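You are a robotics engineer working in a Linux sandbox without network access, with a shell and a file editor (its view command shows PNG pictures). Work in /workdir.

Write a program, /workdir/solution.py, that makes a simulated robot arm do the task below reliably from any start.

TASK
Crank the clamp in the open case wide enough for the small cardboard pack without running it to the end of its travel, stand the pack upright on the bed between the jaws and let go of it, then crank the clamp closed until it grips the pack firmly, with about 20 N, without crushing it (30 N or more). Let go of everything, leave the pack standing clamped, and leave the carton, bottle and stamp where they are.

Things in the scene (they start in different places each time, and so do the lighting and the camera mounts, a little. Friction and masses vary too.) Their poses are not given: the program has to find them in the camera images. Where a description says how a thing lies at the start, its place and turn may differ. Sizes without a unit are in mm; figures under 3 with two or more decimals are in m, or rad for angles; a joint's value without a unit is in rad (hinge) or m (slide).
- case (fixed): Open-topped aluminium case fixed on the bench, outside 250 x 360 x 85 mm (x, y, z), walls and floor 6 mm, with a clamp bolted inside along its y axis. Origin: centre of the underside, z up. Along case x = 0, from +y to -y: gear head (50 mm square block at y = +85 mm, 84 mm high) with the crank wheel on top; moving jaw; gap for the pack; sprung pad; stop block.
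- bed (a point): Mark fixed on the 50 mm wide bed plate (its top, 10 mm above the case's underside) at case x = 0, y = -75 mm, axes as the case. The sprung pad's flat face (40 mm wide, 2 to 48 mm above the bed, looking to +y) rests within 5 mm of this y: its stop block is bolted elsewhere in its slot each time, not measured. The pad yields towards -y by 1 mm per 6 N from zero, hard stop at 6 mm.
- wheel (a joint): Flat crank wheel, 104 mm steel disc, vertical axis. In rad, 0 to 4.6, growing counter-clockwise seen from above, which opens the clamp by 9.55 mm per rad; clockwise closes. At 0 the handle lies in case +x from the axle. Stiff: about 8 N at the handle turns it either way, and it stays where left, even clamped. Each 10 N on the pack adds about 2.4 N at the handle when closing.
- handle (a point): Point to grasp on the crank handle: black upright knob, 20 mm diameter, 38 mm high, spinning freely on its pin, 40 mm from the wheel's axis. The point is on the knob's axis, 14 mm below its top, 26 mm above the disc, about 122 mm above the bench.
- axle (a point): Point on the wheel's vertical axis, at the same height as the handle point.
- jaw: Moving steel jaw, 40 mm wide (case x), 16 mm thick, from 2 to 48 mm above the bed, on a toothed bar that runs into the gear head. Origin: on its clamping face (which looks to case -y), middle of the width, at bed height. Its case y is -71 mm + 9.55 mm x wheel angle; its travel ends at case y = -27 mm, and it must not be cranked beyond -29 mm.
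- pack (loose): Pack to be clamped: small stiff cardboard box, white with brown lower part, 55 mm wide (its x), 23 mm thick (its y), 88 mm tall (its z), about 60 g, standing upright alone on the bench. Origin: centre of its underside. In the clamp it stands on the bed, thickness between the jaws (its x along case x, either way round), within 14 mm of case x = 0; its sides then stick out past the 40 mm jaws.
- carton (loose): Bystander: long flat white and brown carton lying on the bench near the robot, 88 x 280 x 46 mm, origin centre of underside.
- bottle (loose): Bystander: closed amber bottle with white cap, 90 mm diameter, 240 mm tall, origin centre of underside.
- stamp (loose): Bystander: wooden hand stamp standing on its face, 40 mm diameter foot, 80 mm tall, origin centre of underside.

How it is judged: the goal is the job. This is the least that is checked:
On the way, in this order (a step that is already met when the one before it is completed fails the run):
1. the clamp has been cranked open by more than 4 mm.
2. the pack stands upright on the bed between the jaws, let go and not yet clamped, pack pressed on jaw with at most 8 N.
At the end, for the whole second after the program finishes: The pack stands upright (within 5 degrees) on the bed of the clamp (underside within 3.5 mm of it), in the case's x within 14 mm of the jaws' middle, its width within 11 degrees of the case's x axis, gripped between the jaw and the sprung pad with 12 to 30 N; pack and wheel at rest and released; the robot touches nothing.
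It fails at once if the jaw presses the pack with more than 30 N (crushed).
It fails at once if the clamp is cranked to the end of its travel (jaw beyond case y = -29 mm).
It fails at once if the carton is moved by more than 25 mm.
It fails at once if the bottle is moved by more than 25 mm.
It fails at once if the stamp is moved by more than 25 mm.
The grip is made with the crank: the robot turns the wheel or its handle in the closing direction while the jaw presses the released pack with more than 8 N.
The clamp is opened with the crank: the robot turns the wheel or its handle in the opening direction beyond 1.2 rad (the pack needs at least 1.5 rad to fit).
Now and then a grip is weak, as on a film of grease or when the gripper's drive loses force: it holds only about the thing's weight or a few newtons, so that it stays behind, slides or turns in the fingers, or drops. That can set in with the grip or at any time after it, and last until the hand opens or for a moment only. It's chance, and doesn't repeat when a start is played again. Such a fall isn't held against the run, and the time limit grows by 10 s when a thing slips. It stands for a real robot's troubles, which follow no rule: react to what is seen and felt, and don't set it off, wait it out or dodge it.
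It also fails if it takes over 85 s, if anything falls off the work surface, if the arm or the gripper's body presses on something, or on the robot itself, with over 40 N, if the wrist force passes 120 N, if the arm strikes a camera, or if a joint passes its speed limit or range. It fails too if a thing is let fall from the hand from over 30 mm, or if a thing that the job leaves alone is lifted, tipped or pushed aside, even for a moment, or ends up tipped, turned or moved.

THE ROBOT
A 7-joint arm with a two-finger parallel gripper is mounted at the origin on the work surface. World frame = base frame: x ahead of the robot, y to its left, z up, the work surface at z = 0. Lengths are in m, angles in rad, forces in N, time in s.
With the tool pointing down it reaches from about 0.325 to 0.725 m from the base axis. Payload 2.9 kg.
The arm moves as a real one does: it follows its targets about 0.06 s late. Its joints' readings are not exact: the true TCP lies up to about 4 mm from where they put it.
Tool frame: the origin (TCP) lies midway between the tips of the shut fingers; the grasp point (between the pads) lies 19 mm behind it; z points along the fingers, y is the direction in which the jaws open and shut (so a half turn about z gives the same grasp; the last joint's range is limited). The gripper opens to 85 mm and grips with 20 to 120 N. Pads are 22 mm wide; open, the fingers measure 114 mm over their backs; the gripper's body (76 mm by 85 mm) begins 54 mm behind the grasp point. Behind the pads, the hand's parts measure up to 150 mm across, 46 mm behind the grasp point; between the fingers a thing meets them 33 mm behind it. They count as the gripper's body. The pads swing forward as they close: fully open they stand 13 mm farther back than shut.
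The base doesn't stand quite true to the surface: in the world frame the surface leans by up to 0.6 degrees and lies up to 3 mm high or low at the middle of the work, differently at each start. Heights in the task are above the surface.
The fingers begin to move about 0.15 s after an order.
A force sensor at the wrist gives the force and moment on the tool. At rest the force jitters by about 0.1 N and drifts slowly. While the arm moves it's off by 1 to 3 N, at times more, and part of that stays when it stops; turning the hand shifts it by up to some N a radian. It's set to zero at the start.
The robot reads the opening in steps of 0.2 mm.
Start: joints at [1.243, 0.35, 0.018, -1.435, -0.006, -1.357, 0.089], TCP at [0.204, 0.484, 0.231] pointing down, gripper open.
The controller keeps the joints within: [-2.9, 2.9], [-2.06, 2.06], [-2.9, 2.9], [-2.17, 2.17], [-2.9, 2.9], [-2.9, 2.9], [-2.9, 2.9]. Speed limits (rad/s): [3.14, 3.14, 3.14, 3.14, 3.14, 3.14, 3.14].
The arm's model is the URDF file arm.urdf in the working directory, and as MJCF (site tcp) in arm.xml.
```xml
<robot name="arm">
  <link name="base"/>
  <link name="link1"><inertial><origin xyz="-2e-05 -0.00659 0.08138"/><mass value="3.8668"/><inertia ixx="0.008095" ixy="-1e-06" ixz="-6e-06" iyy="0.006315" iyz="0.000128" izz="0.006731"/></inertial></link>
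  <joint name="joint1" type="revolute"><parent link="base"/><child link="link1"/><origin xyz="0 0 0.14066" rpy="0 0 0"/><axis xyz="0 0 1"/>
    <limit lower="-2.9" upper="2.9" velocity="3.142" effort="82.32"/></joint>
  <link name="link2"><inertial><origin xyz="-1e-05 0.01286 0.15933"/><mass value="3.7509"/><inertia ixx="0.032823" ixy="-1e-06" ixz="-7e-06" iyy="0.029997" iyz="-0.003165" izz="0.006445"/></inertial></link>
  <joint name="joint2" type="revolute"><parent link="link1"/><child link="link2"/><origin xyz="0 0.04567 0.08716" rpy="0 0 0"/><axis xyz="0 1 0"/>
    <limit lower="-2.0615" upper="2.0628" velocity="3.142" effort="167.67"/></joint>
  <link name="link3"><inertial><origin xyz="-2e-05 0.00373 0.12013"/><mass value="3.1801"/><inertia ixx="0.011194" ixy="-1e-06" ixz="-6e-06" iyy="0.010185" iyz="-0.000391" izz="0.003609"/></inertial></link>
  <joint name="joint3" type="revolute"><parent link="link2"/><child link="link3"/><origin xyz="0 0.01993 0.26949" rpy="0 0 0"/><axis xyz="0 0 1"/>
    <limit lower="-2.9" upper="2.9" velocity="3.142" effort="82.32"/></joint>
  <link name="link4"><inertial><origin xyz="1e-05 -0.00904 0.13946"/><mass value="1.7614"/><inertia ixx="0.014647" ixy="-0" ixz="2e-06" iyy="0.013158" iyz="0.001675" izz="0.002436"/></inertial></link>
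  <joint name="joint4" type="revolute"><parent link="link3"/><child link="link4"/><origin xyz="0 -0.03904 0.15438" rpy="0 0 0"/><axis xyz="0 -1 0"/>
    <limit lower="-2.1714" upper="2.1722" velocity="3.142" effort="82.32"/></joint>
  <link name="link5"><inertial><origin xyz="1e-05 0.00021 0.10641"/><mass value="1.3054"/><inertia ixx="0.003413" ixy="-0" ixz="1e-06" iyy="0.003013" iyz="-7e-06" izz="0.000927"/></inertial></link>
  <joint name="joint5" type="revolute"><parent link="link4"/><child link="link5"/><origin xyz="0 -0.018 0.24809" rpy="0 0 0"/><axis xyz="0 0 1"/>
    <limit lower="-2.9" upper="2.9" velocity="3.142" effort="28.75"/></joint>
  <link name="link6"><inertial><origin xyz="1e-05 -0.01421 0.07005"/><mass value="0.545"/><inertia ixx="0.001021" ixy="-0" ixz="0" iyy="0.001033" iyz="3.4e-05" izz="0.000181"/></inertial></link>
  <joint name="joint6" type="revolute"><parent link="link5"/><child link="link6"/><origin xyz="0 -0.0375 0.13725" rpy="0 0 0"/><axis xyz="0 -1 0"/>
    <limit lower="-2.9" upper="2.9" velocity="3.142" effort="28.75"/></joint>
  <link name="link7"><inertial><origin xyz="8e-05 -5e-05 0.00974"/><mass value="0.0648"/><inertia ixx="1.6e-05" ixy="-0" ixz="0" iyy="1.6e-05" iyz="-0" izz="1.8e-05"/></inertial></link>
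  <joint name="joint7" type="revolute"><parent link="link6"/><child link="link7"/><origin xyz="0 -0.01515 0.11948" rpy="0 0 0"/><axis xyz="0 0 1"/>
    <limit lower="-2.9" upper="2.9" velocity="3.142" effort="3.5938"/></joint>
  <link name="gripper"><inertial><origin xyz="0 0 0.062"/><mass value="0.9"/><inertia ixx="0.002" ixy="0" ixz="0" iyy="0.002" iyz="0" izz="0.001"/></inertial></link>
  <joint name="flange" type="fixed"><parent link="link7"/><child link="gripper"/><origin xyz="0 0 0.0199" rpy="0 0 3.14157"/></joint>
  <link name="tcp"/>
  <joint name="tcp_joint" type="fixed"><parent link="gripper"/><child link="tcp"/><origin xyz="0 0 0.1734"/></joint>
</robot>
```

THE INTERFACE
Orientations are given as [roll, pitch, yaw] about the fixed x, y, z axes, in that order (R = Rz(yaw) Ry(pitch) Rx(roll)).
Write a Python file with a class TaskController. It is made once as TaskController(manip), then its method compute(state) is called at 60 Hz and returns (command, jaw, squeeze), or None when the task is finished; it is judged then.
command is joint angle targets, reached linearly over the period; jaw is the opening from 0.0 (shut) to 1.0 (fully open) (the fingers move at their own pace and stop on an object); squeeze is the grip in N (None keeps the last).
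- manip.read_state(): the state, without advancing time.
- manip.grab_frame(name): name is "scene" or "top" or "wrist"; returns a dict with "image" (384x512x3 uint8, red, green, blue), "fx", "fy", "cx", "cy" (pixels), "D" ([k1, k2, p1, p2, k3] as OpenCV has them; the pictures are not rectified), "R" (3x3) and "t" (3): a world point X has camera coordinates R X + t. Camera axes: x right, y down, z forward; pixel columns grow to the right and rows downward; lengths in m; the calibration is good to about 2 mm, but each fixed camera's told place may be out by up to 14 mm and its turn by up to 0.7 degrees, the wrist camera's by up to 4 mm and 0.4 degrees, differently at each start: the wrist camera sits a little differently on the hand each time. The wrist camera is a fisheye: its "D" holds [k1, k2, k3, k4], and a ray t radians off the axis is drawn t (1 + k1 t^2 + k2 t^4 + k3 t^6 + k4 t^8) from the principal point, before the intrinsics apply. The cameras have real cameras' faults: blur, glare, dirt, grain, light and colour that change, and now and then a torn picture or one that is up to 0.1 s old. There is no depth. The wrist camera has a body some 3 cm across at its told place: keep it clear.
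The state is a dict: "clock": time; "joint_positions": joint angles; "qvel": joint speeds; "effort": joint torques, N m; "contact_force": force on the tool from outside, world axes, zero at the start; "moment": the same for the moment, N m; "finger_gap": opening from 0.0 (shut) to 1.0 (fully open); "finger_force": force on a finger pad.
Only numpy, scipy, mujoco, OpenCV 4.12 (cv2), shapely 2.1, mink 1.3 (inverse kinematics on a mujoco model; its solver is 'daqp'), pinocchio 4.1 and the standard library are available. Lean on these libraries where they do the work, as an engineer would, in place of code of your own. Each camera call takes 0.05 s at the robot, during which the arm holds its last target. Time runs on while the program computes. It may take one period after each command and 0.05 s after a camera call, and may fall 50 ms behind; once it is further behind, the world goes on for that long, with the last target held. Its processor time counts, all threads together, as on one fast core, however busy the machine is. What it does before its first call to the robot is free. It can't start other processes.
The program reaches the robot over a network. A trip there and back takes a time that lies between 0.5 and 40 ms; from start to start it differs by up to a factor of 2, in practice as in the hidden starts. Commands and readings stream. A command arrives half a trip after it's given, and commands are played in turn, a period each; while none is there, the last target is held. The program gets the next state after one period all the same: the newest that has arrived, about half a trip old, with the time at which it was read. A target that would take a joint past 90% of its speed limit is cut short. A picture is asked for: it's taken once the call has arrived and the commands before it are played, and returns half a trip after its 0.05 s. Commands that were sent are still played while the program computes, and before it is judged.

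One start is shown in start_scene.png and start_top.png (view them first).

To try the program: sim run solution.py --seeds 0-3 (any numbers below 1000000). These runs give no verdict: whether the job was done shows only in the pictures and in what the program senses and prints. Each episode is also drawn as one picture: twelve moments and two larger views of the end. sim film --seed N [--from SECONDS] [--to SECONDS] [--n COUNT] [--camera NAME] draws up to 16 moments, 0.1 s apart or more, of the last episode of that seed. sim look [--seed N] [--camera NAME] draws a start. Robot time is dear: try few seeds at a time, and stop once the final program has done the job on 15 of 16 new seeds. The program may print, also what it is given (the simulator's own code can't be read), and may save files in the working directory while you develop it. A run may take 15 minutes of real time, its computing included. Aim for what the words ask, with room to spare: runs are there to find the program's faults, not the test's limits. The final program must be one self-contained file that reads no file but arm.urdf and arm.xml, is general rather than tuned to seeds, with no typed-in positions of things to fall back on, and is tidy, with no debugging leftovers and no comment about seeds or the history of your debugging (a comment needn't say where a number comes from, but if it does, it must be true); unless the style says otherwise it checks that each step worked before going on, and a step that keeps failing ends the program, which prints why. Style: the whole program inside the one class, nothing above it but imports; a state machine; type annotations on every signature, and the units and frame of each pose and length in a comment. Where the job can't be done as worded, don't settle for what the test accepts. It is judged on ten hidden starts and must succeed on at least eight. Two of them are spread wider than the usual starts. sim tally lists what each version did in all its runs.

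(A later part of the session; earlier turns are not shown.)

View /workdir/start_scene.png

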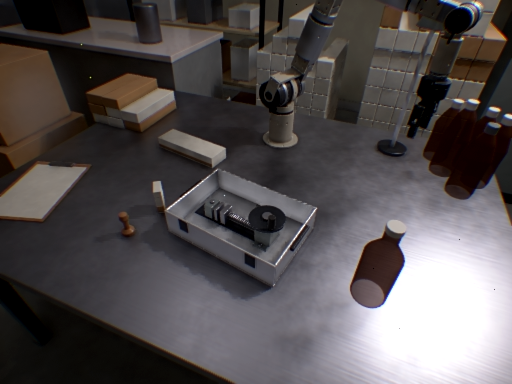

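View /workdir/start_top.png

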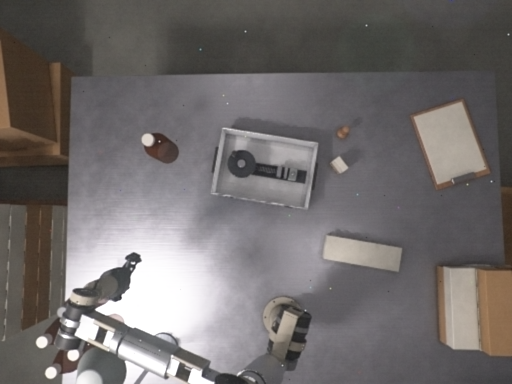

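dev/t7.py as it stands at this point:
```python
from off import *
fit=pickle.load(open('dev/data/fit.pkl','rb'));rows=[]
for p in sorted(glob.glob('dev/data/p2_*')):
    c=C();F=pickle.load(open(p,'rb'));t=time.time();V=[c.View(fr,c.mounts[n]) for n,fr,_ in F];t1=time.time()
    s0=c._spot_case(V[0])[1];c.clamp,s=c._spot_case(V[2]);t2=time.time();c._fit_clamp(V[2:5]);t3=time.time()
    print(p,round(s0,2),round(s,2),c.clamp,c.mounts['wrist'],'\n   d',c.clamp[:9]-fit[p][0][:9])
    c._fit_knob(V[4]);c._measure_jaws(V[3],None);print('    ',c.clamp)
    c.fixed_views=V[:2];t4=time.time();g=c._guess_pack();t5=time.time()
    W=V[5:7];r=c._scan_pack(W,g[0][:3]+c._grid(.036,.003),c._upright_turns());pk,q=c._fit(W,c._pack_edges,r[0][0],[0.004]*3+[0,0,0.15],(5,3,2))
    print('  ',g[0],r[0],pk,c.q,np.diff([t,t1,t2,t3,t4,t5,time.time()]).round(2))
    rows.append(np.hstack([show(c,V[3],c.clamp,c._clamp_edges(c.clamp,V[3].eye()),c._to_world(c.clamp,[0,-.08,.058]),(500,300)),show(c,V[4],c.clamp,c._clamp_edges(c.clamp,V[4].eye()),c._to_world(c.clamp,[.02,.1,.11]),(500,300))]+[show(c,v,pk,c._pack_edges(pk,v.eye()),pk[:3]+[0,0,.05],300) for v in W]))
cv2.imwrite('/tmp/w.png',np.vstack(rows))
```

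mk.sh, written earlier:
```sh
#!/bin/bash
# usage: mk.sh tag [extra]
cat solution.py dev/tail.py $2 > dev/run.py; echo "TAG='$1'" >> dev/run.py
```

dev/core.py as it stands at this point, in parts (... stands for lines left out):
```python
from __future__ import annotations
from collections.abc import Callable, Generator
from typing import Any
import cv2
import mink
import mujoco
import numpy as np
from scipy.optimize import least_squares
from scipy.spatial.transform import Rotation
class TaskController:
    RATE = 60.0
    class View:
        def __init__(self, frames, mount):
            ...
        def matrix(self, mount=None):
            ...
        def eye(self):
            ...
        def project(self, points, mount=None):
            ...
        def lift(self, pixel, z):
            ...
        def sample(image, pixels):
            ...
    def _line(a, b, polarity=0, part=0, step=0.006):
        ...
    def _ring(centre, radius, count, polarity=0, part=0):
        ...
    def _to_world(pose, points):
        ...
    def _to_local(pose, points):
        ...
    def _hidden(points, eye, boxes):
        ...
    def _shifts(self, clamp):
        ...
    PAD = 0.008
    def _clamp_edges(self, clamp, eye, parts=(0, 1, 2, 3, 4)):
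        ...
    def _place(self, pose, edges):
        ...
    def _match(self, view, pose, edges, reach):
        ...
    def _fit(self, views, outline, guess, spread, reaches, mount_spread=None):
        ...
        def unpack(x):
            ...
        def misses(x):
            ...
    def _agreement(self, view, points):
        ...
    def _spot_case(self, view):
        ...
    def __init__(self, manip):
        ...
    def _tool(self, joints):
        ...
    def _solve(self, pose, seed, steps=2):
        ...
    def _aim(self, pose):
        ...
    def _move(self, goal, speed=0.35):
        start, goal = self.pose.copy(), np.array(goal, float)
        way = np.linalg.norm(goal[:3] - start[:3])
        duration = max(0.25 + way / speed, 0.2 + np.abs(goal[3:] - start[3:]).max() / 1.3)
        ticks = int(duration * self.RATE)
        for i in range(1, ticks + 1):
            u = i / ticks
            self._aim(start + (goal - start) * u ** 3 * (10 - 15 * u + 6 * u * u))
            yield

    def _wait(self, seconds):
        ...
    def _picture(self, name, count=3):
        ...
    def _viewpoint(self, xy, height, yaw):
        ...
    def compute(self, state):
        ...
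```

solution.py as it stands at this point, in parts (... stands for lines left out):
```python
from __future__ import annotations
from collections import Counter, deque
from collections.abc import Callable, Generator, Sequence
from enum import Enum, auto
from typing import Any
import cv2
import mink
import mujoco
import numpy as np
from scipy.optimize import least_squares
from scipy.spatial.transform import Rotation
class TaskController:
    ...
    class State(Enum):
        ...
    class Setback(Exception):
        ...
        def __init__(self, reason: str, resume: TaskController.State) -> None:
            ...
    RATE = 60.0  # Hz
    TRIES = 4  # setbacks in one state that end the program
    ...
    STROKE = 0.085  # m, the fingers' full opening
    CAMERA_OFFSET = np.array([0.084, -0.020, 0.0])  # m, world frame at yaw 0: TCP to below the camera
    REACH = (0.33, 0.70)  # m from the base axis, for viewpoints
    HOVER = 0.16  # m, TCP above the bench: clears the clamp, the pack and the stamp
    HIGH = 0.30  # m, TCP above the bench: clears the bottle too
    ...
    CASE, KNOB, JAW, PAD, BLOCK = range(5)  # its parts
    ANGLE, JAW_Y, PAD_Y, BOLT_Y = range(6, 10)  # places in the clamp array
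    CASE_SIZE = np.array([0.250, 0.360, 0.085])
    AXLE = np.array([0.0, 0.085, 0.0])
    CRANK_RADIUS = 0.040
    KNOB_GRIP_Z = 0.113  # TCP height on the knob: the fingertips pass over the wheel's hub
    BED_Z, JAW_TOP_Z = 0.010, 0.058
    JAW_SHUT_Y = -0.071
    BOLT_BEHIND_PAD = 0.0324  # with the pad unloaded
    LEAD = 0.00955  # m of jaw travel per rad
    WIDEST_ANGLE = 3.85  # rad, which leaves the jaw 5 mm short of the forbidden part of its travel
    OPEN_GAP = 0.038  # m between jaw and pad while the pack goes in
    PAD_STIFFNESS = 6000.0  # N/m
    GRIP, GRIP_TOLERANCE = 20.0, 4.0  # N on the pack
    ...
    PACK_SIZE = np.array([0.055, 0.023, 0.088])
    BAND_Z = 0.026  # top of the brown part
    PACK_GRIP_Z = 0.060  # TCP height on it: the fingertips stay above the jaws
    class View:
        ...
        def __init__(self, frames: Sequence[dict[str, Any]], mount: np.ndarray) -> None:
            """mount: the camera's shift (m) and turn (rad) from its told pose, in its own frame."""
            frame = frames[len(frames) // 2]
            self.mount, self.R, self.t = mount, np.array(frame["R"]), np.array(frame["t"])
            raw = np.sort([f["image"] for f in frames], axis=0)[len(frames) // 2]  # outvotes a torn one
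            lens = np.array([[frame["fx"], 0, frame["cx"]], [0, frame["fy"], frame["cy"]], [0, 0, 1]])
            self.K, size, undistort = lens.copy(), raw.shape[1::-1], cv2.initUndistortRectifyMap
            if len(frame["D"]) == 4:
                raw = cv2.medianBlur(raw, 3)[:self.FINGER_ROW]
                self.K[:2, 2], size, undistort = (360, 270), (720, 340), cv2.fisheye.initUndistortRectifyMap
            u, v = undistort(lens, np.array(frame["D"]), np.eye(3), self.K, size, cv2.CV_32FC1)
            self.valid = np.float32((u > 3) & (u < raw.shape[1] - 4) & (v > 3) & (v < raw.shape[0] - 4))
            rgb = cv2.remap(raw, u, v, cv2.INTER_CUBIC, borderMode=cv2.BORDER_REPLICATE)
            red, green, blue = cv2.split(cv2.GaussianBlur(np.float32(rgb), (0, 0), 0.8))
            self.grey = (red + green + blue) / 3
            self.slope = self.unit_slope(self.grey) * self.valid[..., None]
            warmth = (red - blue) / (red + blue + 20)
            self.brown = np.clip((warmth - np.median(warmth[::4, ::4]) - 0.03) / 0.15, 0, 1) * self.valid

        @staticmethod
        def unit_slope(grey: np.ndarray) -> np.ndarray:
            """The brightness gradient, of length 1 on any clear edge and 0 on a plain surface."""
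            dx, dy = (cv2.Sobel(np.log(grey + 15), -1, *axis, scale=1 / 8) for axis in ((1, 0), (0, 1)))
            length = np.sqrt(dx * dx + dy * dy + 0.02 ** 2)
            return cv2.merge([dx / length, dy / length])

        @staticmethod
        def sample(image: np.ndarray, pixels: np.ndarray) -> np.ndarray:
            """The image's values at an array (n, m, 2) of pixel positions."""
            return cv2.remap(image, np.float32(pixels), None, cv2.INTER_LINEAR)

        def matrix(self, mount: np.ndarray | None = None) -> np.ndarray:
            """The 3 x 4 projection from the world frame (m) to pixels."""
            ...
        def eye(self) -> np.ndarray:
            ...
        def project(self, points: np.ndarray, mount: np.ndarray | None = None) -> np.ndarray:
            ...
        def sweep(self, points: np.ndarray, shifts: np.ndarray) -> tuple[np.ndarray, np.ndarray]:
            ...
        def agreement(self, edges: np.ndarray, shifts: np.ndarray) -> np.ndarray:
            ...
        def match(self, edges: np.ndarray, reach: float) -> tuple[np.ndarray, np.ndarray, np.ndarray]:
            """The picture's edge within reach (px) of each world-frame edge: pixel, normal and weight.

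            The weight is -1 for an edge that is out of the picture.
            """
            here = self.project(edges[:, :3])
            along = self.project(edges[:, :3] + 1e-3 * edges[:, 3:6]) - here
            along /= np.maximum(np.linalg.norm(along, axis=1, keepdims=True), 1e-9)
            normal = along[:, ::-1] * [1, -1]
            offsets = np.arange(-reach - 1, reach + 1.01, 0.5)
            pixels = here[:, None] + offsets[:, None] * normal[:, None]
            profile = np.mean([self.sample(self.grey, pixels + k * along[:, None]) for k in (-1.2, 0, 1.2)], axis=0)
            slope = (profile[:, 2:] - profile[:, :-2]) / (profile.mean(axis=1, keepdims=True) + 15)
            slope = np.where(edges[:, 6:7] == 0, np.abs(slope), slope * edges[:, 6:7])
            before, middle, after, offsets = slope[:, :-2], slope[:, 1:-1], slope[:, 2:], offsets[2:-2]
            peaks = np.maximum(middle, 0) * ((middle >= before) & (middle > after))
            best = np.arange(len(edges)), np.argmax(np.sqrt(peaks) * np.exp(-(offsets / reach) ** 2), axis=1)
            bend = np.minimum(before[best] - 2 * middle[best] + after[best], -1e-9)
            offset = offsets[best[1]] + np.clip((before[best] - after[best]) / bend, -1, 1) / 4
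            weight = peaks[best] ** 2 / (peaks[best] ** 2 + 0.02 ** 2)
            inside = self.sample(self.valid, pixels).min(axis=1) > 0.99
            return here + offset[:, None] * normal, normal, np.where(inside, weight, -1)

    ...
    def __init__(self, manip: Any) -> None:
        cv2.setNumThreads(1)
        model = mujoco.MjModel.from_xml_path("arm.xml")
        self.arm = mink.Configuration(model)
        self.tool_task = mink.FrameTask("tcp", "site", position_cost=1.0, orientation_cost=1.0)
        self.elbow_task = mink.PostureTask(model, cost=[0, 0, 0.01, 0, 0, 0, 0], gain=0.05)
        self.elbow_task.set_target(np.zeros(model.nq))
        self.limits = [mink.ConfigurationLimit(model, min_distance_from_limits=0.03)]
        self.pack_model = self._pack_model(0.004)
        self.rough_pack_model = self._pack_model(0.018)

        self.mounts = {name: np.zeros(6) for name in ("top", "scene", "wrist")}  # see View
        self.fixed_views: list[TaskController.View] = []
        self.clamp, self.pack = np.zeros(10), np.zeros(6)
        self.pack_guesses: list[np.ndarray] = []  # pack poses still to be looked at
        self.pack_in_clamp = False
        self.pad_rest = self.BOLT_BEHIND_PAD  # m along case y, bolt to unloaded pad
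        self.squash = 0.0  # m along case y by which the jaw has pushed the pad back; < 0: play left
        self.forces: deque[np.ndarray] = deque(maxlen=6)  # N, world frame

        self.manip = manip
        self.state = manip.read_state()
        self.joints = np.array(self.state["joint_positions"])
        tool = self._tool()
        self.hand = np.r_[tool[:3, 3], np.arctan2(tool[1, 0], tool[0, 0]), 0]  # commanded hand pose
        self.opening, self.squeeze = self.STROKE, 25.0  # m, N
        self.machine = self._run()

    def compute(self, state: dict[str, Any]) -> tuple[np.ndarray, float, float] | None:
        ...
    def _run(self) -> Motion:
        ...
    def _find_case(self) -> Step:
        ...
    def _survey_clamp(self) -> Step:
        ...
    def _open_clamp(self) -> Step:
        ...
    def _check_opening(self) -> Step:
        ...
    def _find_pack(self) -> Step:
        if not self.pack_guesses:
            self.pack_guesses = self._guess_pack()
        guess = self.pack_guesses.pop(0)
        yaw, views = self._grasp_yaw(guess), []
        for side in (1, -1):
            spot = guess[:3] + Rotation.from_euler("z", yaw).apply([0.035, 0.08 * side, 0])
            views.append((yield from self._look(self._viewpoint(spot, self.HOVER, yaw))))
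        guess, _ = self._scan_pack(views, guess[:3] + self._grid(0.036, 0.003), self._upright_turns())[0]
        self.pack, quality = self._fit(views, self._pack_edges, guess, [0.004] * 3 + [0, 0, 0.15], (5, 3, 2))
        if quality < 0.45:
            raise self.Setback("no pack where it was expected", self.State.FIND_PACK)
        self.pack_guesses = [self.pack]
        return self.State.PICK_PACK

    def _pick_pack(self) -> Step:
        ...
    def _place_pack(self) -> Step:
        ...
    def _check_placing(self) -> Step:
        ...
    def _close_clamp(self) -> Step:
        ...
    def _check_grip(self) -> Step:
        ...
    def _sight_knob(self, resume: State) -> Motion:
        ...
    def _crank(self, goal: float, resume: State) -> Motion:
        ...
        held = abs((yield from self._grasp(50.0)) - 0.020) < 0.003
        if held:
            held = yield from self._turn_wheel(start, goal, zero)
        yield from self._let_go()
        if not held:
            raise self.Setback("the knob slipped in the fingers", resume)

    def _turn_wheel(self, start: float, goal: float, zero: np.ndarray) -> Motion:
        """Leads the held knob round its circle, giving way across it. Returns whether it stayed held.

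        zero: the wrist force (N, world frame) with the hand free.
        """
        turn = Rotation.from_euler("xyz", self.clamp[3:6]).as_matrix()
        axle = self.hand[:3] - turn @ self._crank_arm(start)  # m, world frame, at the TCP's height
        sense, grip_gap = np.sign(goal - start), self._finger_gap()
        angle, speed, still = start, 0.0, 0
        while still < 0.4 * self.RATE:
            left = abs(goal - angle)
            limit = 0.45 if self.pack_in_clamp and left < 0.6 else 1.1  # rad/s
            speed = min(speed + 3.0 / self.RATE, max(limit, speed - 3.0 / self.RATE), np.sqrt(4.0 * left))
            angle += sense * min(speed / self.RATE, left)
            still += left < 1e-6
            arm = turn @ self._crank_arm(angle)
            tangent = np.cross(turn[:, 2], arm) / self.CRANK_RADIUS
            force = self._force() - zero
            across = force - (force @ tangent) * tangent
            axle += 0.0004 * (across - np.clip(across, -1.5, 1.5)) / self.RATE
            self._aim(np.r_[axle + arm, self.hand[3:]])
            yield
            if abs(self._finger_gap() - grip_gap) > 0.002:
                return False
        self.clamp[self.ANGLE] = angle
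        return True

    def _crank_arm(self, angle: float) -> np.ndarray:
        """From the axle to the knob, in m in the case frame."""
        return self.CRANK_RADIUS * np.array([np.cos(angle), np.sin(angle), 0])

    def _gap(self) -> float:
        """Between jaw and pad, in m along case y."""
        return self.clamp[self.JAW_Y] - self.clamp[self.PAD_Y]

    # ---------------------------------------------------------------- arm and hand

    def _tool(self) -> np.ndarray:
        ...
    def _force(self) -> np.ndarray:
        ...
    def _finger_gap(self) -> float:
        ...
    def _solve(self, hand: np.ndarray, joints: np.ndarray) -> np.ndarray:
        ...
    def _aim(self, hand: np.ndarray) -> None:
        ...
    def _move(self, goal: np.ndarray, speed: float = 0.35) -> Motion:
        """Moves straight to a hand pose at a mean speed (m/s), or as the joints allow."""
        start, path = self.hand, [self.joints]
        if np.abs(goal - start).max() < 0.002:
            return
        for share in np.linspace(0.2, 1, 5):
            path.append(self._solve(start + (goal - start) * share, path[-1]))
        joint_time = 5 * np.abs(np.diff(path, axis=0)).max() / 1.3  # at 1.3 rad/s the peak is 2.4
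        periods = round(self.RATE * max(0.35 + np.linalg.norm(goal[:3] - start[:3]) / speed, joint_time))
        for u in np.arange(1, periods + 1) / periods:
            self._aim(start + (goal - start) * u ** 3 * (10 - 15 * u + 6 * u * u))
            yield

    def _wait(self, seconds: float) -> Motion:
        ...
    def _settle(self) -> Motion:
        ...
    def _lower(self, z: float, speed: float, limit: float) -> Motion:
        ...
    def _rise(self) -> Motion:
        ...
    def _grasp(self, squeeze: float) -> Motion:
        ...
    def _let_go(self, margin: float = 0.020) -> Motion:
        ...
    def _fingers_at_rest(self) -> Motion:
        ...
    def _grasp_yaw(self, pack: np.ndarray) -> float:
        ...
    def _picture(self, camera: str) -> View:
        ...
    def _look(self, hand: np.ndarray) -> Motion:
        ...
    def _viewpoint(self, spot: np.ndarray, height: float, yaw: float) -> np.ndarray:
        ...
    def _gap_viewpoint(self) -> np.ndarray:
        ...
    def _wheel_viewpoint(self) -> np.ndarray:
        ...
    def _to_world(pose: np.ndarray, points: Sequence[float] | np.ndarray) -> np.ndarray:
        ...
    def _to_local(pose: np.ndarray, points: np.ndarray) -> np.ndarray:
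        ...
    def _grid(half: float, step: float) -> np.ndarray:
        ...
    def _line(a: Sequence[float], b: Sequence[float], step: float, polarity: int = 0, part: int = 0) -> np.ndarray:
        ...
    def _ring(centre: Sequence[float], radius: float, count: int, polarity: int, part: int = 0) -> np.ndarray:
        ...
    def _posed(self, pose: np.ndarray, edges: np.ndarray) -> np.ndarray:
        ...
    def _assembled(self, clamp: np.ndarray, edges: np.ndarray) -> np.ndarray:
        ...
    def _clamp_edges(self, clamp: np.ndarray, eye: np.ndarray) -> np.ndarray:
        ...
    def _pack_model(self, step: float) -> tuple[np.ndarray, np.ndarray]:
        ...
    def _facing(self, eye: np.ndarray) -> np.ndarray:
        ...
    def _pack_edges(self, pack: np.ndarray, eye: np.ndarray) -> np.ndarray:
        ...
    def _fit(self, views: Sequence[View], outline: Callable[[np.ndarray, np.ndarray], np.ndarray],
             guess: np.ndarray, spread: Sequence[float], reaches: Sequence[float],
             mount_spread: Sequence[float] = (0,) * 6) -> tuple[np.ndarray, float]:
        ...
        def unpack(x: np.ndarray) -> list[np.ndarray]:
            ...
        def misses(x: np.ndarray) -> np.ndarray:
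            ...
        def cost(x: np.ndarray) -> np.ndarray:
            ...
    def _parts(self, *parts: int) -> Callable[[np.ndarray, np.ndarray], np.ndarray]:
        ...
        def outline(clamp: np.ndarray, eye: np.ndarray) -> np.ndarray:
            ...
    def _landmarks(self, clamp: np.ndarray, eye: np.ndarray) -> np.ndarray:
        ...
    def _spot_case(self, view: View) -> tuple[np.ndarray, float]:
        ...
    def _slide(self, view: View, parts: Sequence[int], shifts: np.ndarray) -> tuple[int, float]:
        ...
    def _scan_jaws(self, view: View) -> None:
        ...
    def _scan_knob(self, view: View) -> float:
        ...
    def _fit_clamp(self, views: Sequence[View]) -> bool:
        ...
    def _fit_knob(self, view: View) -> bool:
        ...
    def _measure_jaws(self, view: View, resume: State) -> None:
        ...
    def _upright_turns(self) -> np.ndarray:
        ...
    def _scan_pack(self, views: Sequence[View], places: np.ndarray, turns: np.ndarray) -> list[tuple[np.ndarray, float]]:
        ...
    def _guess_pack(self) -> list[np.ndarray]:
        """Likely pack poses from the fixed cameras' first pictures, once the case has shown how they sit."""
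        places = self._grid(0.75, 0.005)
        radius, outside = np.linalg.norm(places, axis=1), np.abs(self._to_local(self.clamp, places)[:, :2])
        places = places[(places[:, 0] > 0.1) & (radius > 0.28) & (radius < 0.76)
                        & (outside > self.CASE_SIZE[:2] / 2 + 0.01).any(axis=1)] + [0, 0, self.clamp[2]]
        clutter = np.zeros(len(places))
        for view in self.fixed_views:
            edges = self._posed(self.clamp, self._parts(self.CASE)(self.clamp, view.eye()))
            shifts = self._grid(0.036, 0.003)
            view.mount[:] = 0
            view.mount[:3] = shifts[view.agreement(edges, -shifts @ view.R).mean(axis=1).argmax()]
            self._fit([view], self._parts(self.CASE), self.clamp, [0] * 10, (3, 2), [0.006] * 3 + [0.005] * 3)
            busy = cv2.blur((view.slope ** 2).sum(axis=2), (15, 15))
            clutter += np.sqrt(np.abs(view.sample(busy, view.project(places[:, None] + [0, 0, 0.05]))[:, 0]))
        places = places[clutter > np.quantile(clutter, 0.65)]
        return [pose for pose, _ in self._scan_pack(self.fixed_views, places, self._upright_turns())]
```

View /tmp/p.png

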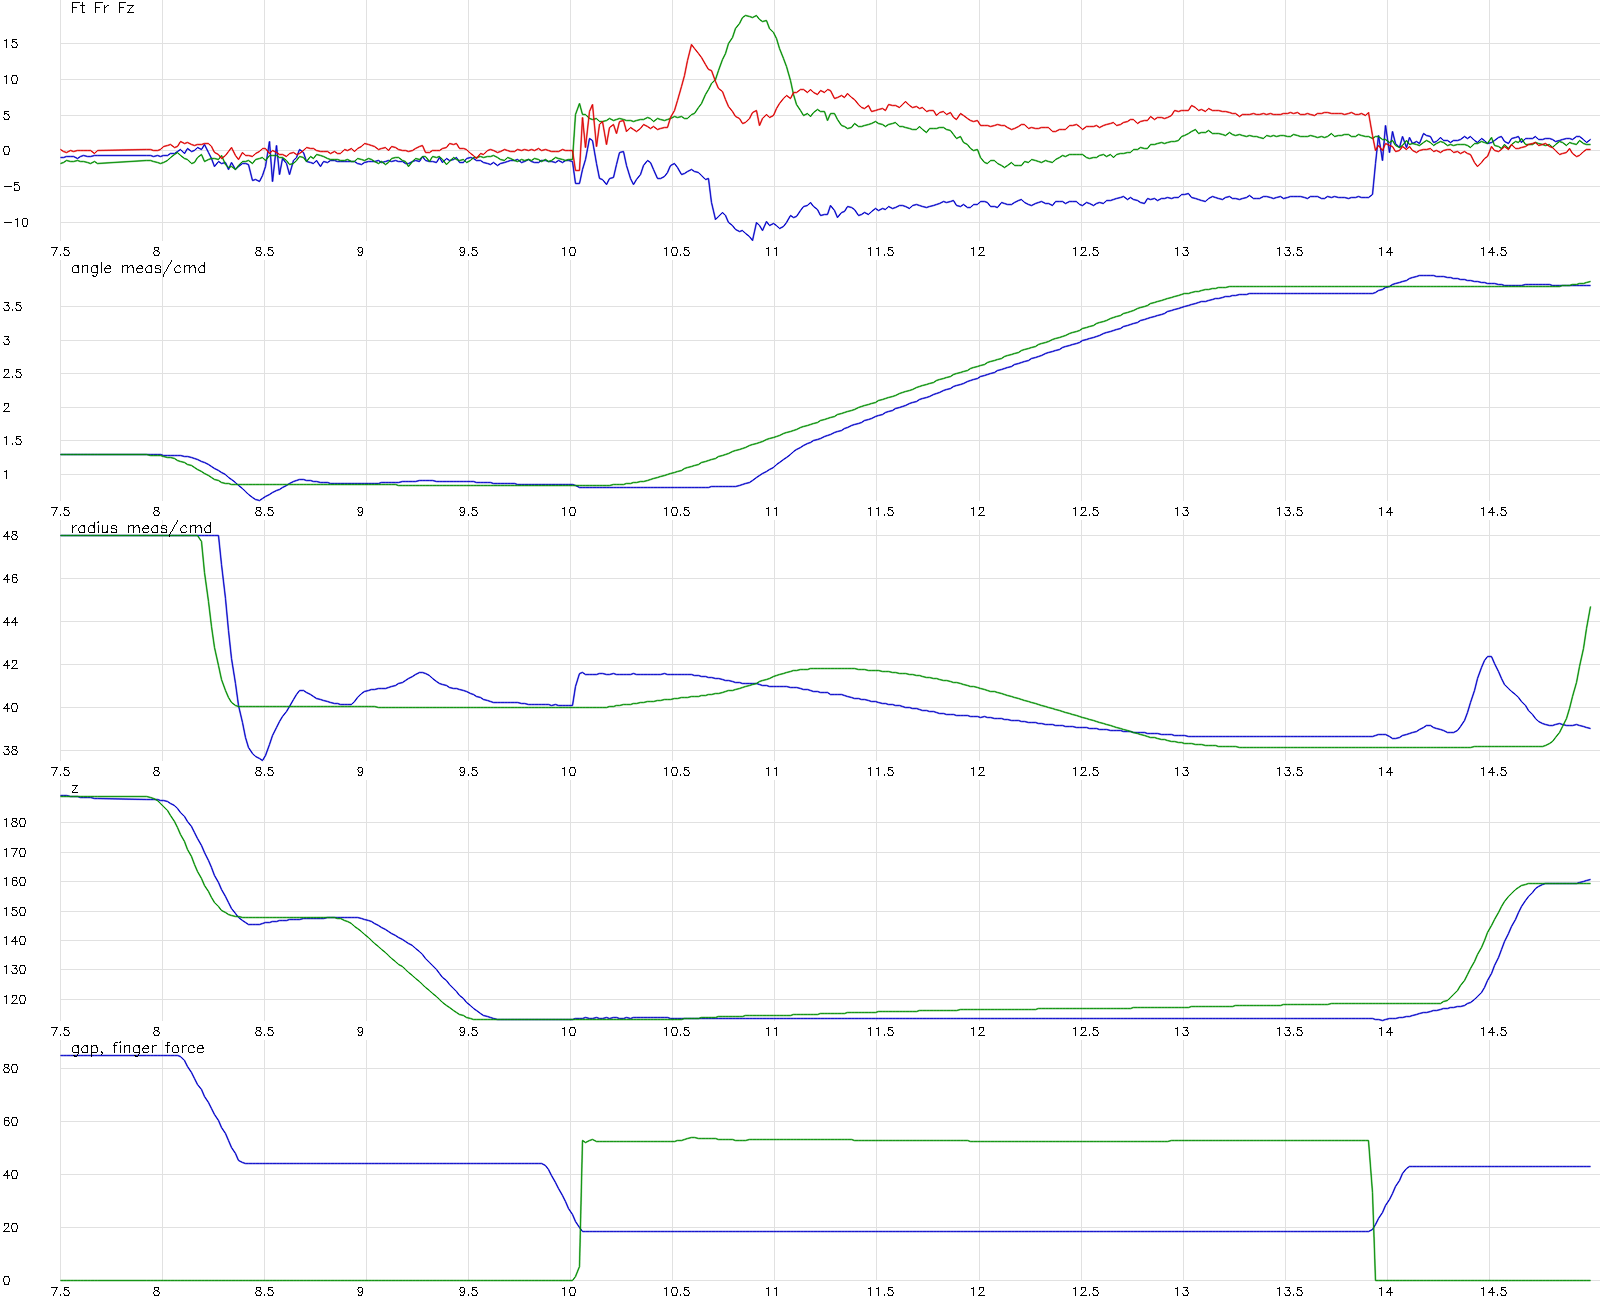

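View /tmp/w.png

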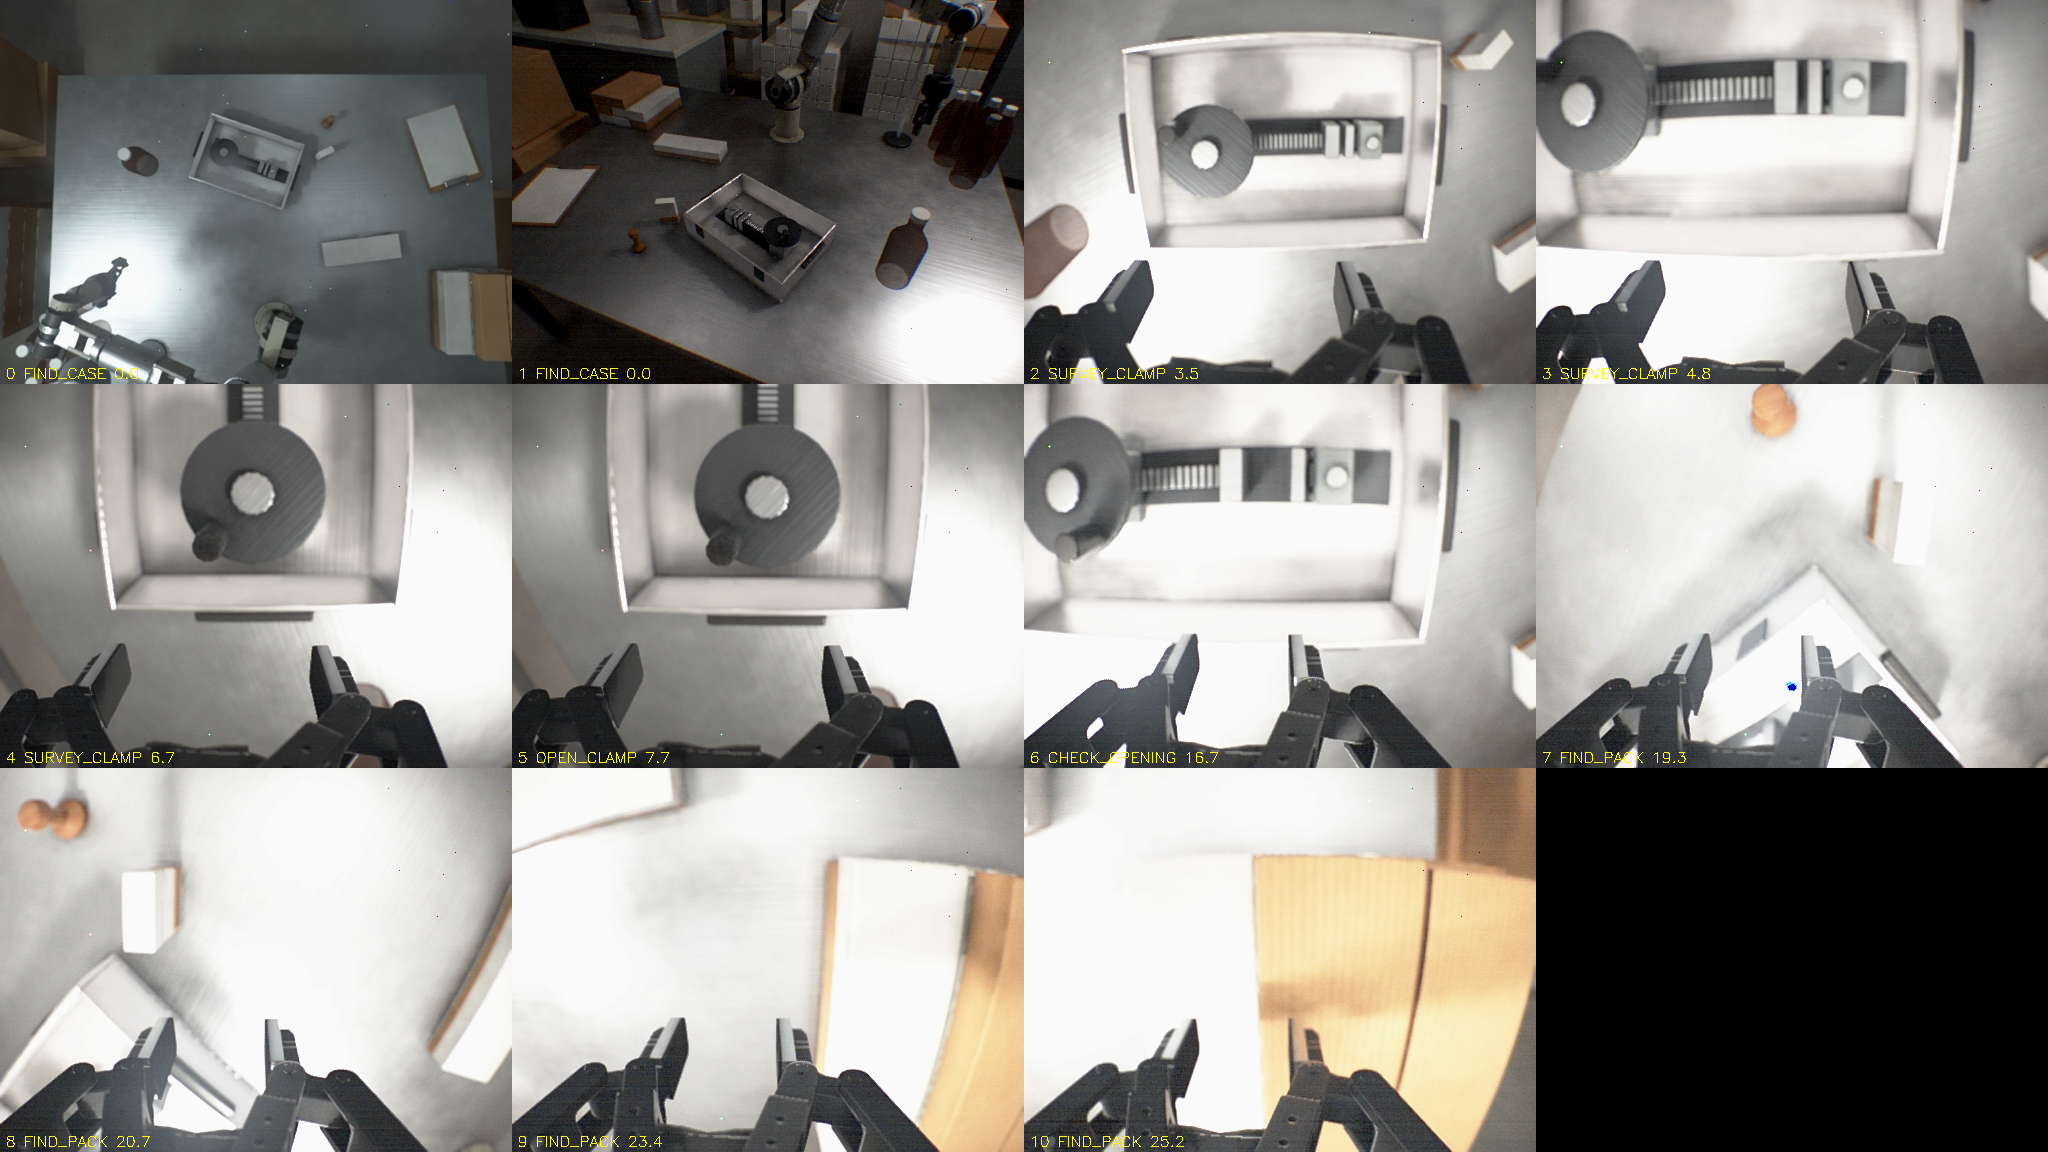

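```bash
cd /workdir; cat > dev/ed.py <<'EOF'
import re
def edit(pairs,path='solution.py'):
    s=open(path).read()
    for a,b in pairs:
        if isinstance(a,tuple):
            i=s.index(a[0]);j=s.index(a[1],i);s=s[:i]+b+s[j:]
        else:
            assert s.count(a)==1,(s.count(a),a);s=s.replace(a,b)
    open(path,'w').write(s)
EOF
cat > /tmp/e1.py <<'EOF'
import sys;sys.path.insert(0,'dev')
from ed import edit
edit([
('''            self.slope = self.unit_slope(self.grey) * self.valid[..., None]
''','''            grain = np.median(np.abs(np.diff(np.log(self.grey[::4] + 15)))[self.valid[::4, 1:] > 0])
            self.faint = float(np.clip(4 * grain, 0.008, 0.02))  # the relative slope per px of the faintest edge
            self.slope = self.unit_slope(self.grey) * self.valid[..., None]
'''),
('''        @staticmethod
        def unit_slope(grey: np.ndarray)''','''        def unit_slope(self, grey: np.ndarray)'''),
('dy * dy + 0.02 ** 2)','dy * dy + self.faint ** 2)'),
('(peaks[best] ** 2 + 0.02 ** 2)','(peaks[best] ** 2 + self.faint ** 2)'),
(('    def _turn_wheel','    def _crank_arm'),'''    def _turn_wheel(self, start: float, goal: float, zero: np.ndarray) -> Motion:
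        """Leads the held knob round its circle. Returns whether it stayed held.

        The arm is soft, so its target runs ahead along the tangent until the measured TCP has
        reached the goal. zero: the wrist force (N, world frame) with the hand free.
        """
        turn = Rotation.from_euler("xyz", self.clamp[3:6]).as_matrix()
        axle = self._tool()[:3, 3] - turn @ self._crank_arm(start)  # m, world frame, at the TCP's height
        sense, grip_gap, drags = np.sign(goal - start), self._finger_gap(), []
        angle, target, speed, give = start, start, 0.0, 0.0  # rad, rad, rad/s, m outwards
        most = self.drag + 0.24 * (self.GRIP + 7) if self.pack_in_clamp and sense < 0 else self.drag + 15
        while held := abs(self._finger_gap() - grip_gap) < 0.002:
            x, y, _ = (self._tool()[:3, 3] - axle) @ turn
            angle += (np.arctan2(y, x) - angle + np.pi) % (2 * np.pi) - np.pi
            outward = turn @ self._crank_arm(angle) / self.CRANK_RADIUS
            tangent, force = np.cross(turn[:, 2], outward), self._force() - zero
            left, drag = sense * (goal - angle), -sense * force @ tangent
            if left < speed * self.DELAY or drag > most or abs(target - angle) > 0.8:
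                break
            drags.append(drag)
            limit = np.clip(1.2 * (left - 0.2), 0.3, 1.0 if abs(angle - start) > 0.1 else 0.6)
            speed = min(speed + 3.0 / self.RATE, limit)
            target += sense * speed / self.RATE
            give += 0.0003 * (force @ outward) / self.RATE
            lead = self.CRANK_RADIUS * (target - angle)
            self._aim(np.r_[axle + (self.CRANK_RADIUS + give) * outward + lead * tangent, self.hand[3:]])
            yield
        self._aim(np.r_[self._tool()[:3, 3], self.hand[3:]])
        if held and not self.pack_in_clamp and len(drags) > self.RATE:
            self.drag = float(np.median(drags))
        return held

'''),
('''    TRIES = 4 ''','''    DELAY = 0.08  # s from a command to the arm's answer
    TRIES = 4 '''),
('''        self.forces: deque''','''        self.drag = 8.0  # N at the knob that turn the unloaded wheel
        self.forces: deque'''),
('''        periods = round(self.RATE * max(0.35 + np.linalg.norm(goal[:3] - start[:3]) / speed, joint_time))
''','''        way = np.linalg.norm(goal[:3] - start[:3])
        periods = round(self.RATE * max(0.3, way / speed, np.sqrt(8 * way), joint_time))
'''),
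('(places[:, 0] > 0.1) & (radius > 0.28)','(places[:, 0] > 0.45 * radius) & (radius > 0.30)'),
('if quality < 0.45:','if quality < 0.35:'),
])
EOF
python /tmp/e1.py; OMP_NUM_THREADS=1 python dev/t7.py | grep -v '^    \|^   d'; dev/mk.sh b; sim run dev/run.py --seeds 0
```

```text
dev/data/p2_0.428_0.122.pkl 0.7 0.46 [ 0.4391  0.1223 -0.0067 -0.0042 -0.0024 -0.3239  0.406  -0.0672 -0.0711 -0.1031] [-0.0012 -0.0014 -0.0037 -0.0031  0.0037  0.0044] 
   [ 0.38   -0.285  -0.0067  0.      0.      2.3038] (array([ 0.383 , -0.276 , -0.0067,  0.    ,  0.    ,  2.5133]), 0.5289000272750854) [ 0.3819 -0.2756 -0.0092  0.      0.      2.5179] [0.88, 0.84, 0.89, 0.61, 0.8, 0.97, 0.9, 0.92, 0.84] [0.32 0.15 0.19 0.05 0.67 0.08]
dev/data/p2_0.489_0.032.pkl 0.68 0.53 [ 0.4691  0.0302 -0.0028  0.0004  0.0082  0.1934  0.7629 -0.064  -0.0711 -0.1035] [-0.0025  0.0015 -0.0008  0.0037 -0.0001 -0.0038] 
   [ 0.58   -0.27   -0.0028  0.      0.      2.5133] (array([ 0.583 , -0.27  , -0.0028,  0.    ,  0.    ,  2.7227]), 0.6590717728249729) [ 0.584  -0.2694  0.0006  0.      0.      2.6085] [0.8, 0.8, 0.78, 0.66, 0.68, 0.98, 0.88, 0.96, 0.7] [0.29 0.16 0.19 0.06 0.64 0.09]
dev/data/p2_0.607_0.173.pkl 0.73 0.63 [ 0.6012  0.1653 -0.0014 -0.0035 -0.0029 -0.22    0.5331 -0.0668 -0.0789 -0.1113] [-0.0004  0.0023  0.0001 -0.0023 -0.0041  0.001 ] 
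   [ 0.6    -0.37   -0.0014  0.      0.      1.885 ] (array([ 0.603 , -0.37  , -0.0014,  0.    ,  0.    ,  1.885 ]), 0.5445736534893513) [ 0.6024 -0.3684  0.0052  0.      0.      1.8945] [0.91, 0.86, 0.88, 0.7, 0.87, 1.0, 0.97, 0.9, 0.7] [0.25 0.16 0.18 0.06 0.69 0.1 ]
dev/data/p2_0.617_-0.008.pkl 0.71 0.42 [ 0.614  -0.0063 -0.0062  0.0075  0.0061 -0.1416  0.3474 -0.0683 -0.0769 -0.1092] [-0.0017  0.0035 -0.0018  0.0019 -0.005   0.0067] 
   [ 0.58   -0.265  -0.0062  0.      0.      1.0472] (array([ 0.58  , -0.265 , -0.0062,  0.    ,  0.    ,  1.0472]), 0.7031235303729773) [ 0.5804 -0.2627 -0.0039  0.      0.      1.0286] [0.84, 0.82, 0.79, 0.71, 0.79, 0.98, 0.94, 0.81, 0.6] [0.28 0.15 0.17 0.05 0.61 0.1 ]
dev/data/p2_0.617_-0.033.pkl 0.76 0.51 [ 0.6169 -0.0293 -0.0049  0.0063  0.0098 -0.2402  0.6462 -0.0652 -0.079  -0.111 ] [ 0.0016 -0.0013 -0.0028 -0.0001 -0.0049  0.0002] 
   [ 0.46   -0.265  -0.0049  0.      0.      2.9322] (array([ 0.463 , -0.265 , -0.0049,  0.    ,  0.    ,  2.7227]), 0.6586254592984915) [ 0.4629 -0.2646 -0.0063  0.      0.      2.7364] [0.83, 0.83, 0.8, 0.76, 0.83, 0.95, 0.96, 0.94, 0.8] [0.27 0.15 0.17 0.05 0.64 0.09]
dev/data/p2_0.628_0.180.pkl 0.77 0.45 [ 0.6277  0.1695 -0.0029 -0.0039 -0.0009  0.2497  0.7196 -0.0646 -0.0751 -0.1073] [-0.0023  0.0006 -0.0011 -0.001  -0.003  -0.0065] 
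   [ 0.62   -0.24   -0.0029  0.      0.      0.2094] (array([ 0.626 , -0.24  , -0.0029,  0.    ,  0.    ,  0.    ]), 0.6001921370625496) [ 0.6249 -0.2382  0.0034  0.      0.      0.0763] [0.91, 0.87, 0.87, 0.68, 0.91, 0.99, 0.92, 0.93, 0.69] [0.3  0.19 0.19 0.06 0.73 0.08]
seed 0: ran (48.53 s, 0.66 s of it while the program computed)
  peaks (forces smoothed over 0.04 s; joint_speed as a share of its limit): {'wrist_N': 24.75, 'joint_speed': 0.77}
  printed:
      FIND_CASE 0.0-0.0 ang 0.000 jaw -71.00 (by ang -71.00) pad -75.00 p-b 32.40 gap 4.00 q []
      SURVEY_CLAMP 0.0-7.6 ang 0.814 jaw -63.29 (by ang -63.23) pad -71.08 p-b 32.10 gap 7.79 q [0.88, 0.87]
        case [ 0.5905  0.1037 -0.0008  0.0073  0.0053 -0.3275] mount [-0.0015 -0.0022 -0.0011 -0.0006 -0.0061  0.004 ]
      OPEN_CLAMP 7.6-17.8 ang 0.837 jaw -63.29 (by ang -63.01) pad -71.08 p-b 32.10 gap 7.79 q [0.88, 0.62]
      CHECK_OPENING 17.8-19.6 ang 0.837 jaw -33.96 (by ang -63.01) pad -71.25 p-b 32.05 gap 37.29 q [0.81, 0.98]
      FIND_PACK 19.6-24.4 ang 0.837 jaw -33.96 (by ang -63.01) pad -71.25 p-b 32.05 gap 37.29 q [0.97, 0.95, 0.55]
        pack [ 6.2340e-01 -1.8420e-01  1.0000e-03  0.0000e+00  0.0000e+00  2.0397e+00]
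      PICK_PACK 24.4-27.0 ang 0.837 jaw -33.96 (by ang -63.01) pad -71.25 p-b 32.05 gap 37.29 q []
      PLACE_PACK 27.0-33.9 ang 0.837 jaw -33.96 (by ang -63.01) pad -71.25 p-b 32.05 gap 37.29 q []
      CHECK_PLACING 33.9-34.8 ang 0.837 jaw -33.77 (by ang -63.01) pad -71.31 p-b 32.04 gap 37.54 q [0.83, 0.98]
      CLOSE_CLAMP 34.8-44.7 ang 3.871 jaw -33.77 (by ang -34.03) pad -71.31 p-b 32.04 gap 37.54 q [0.89, 0.74]
      CHECK_GRIP 44.7-46.9 ang 3.871 jaw -53.21 (by ang -34.03) pad -74.59 p-b 28.91 gap 21.37 q [0.82, 0.73]
    Done at 46.9 s: the pack is held with 23.7 N.
      saved dev/data/r_b_0.59_0.10.pkl
seed 0 drawn, picture: /workdir/pics/film_9_0.png
1 run
```

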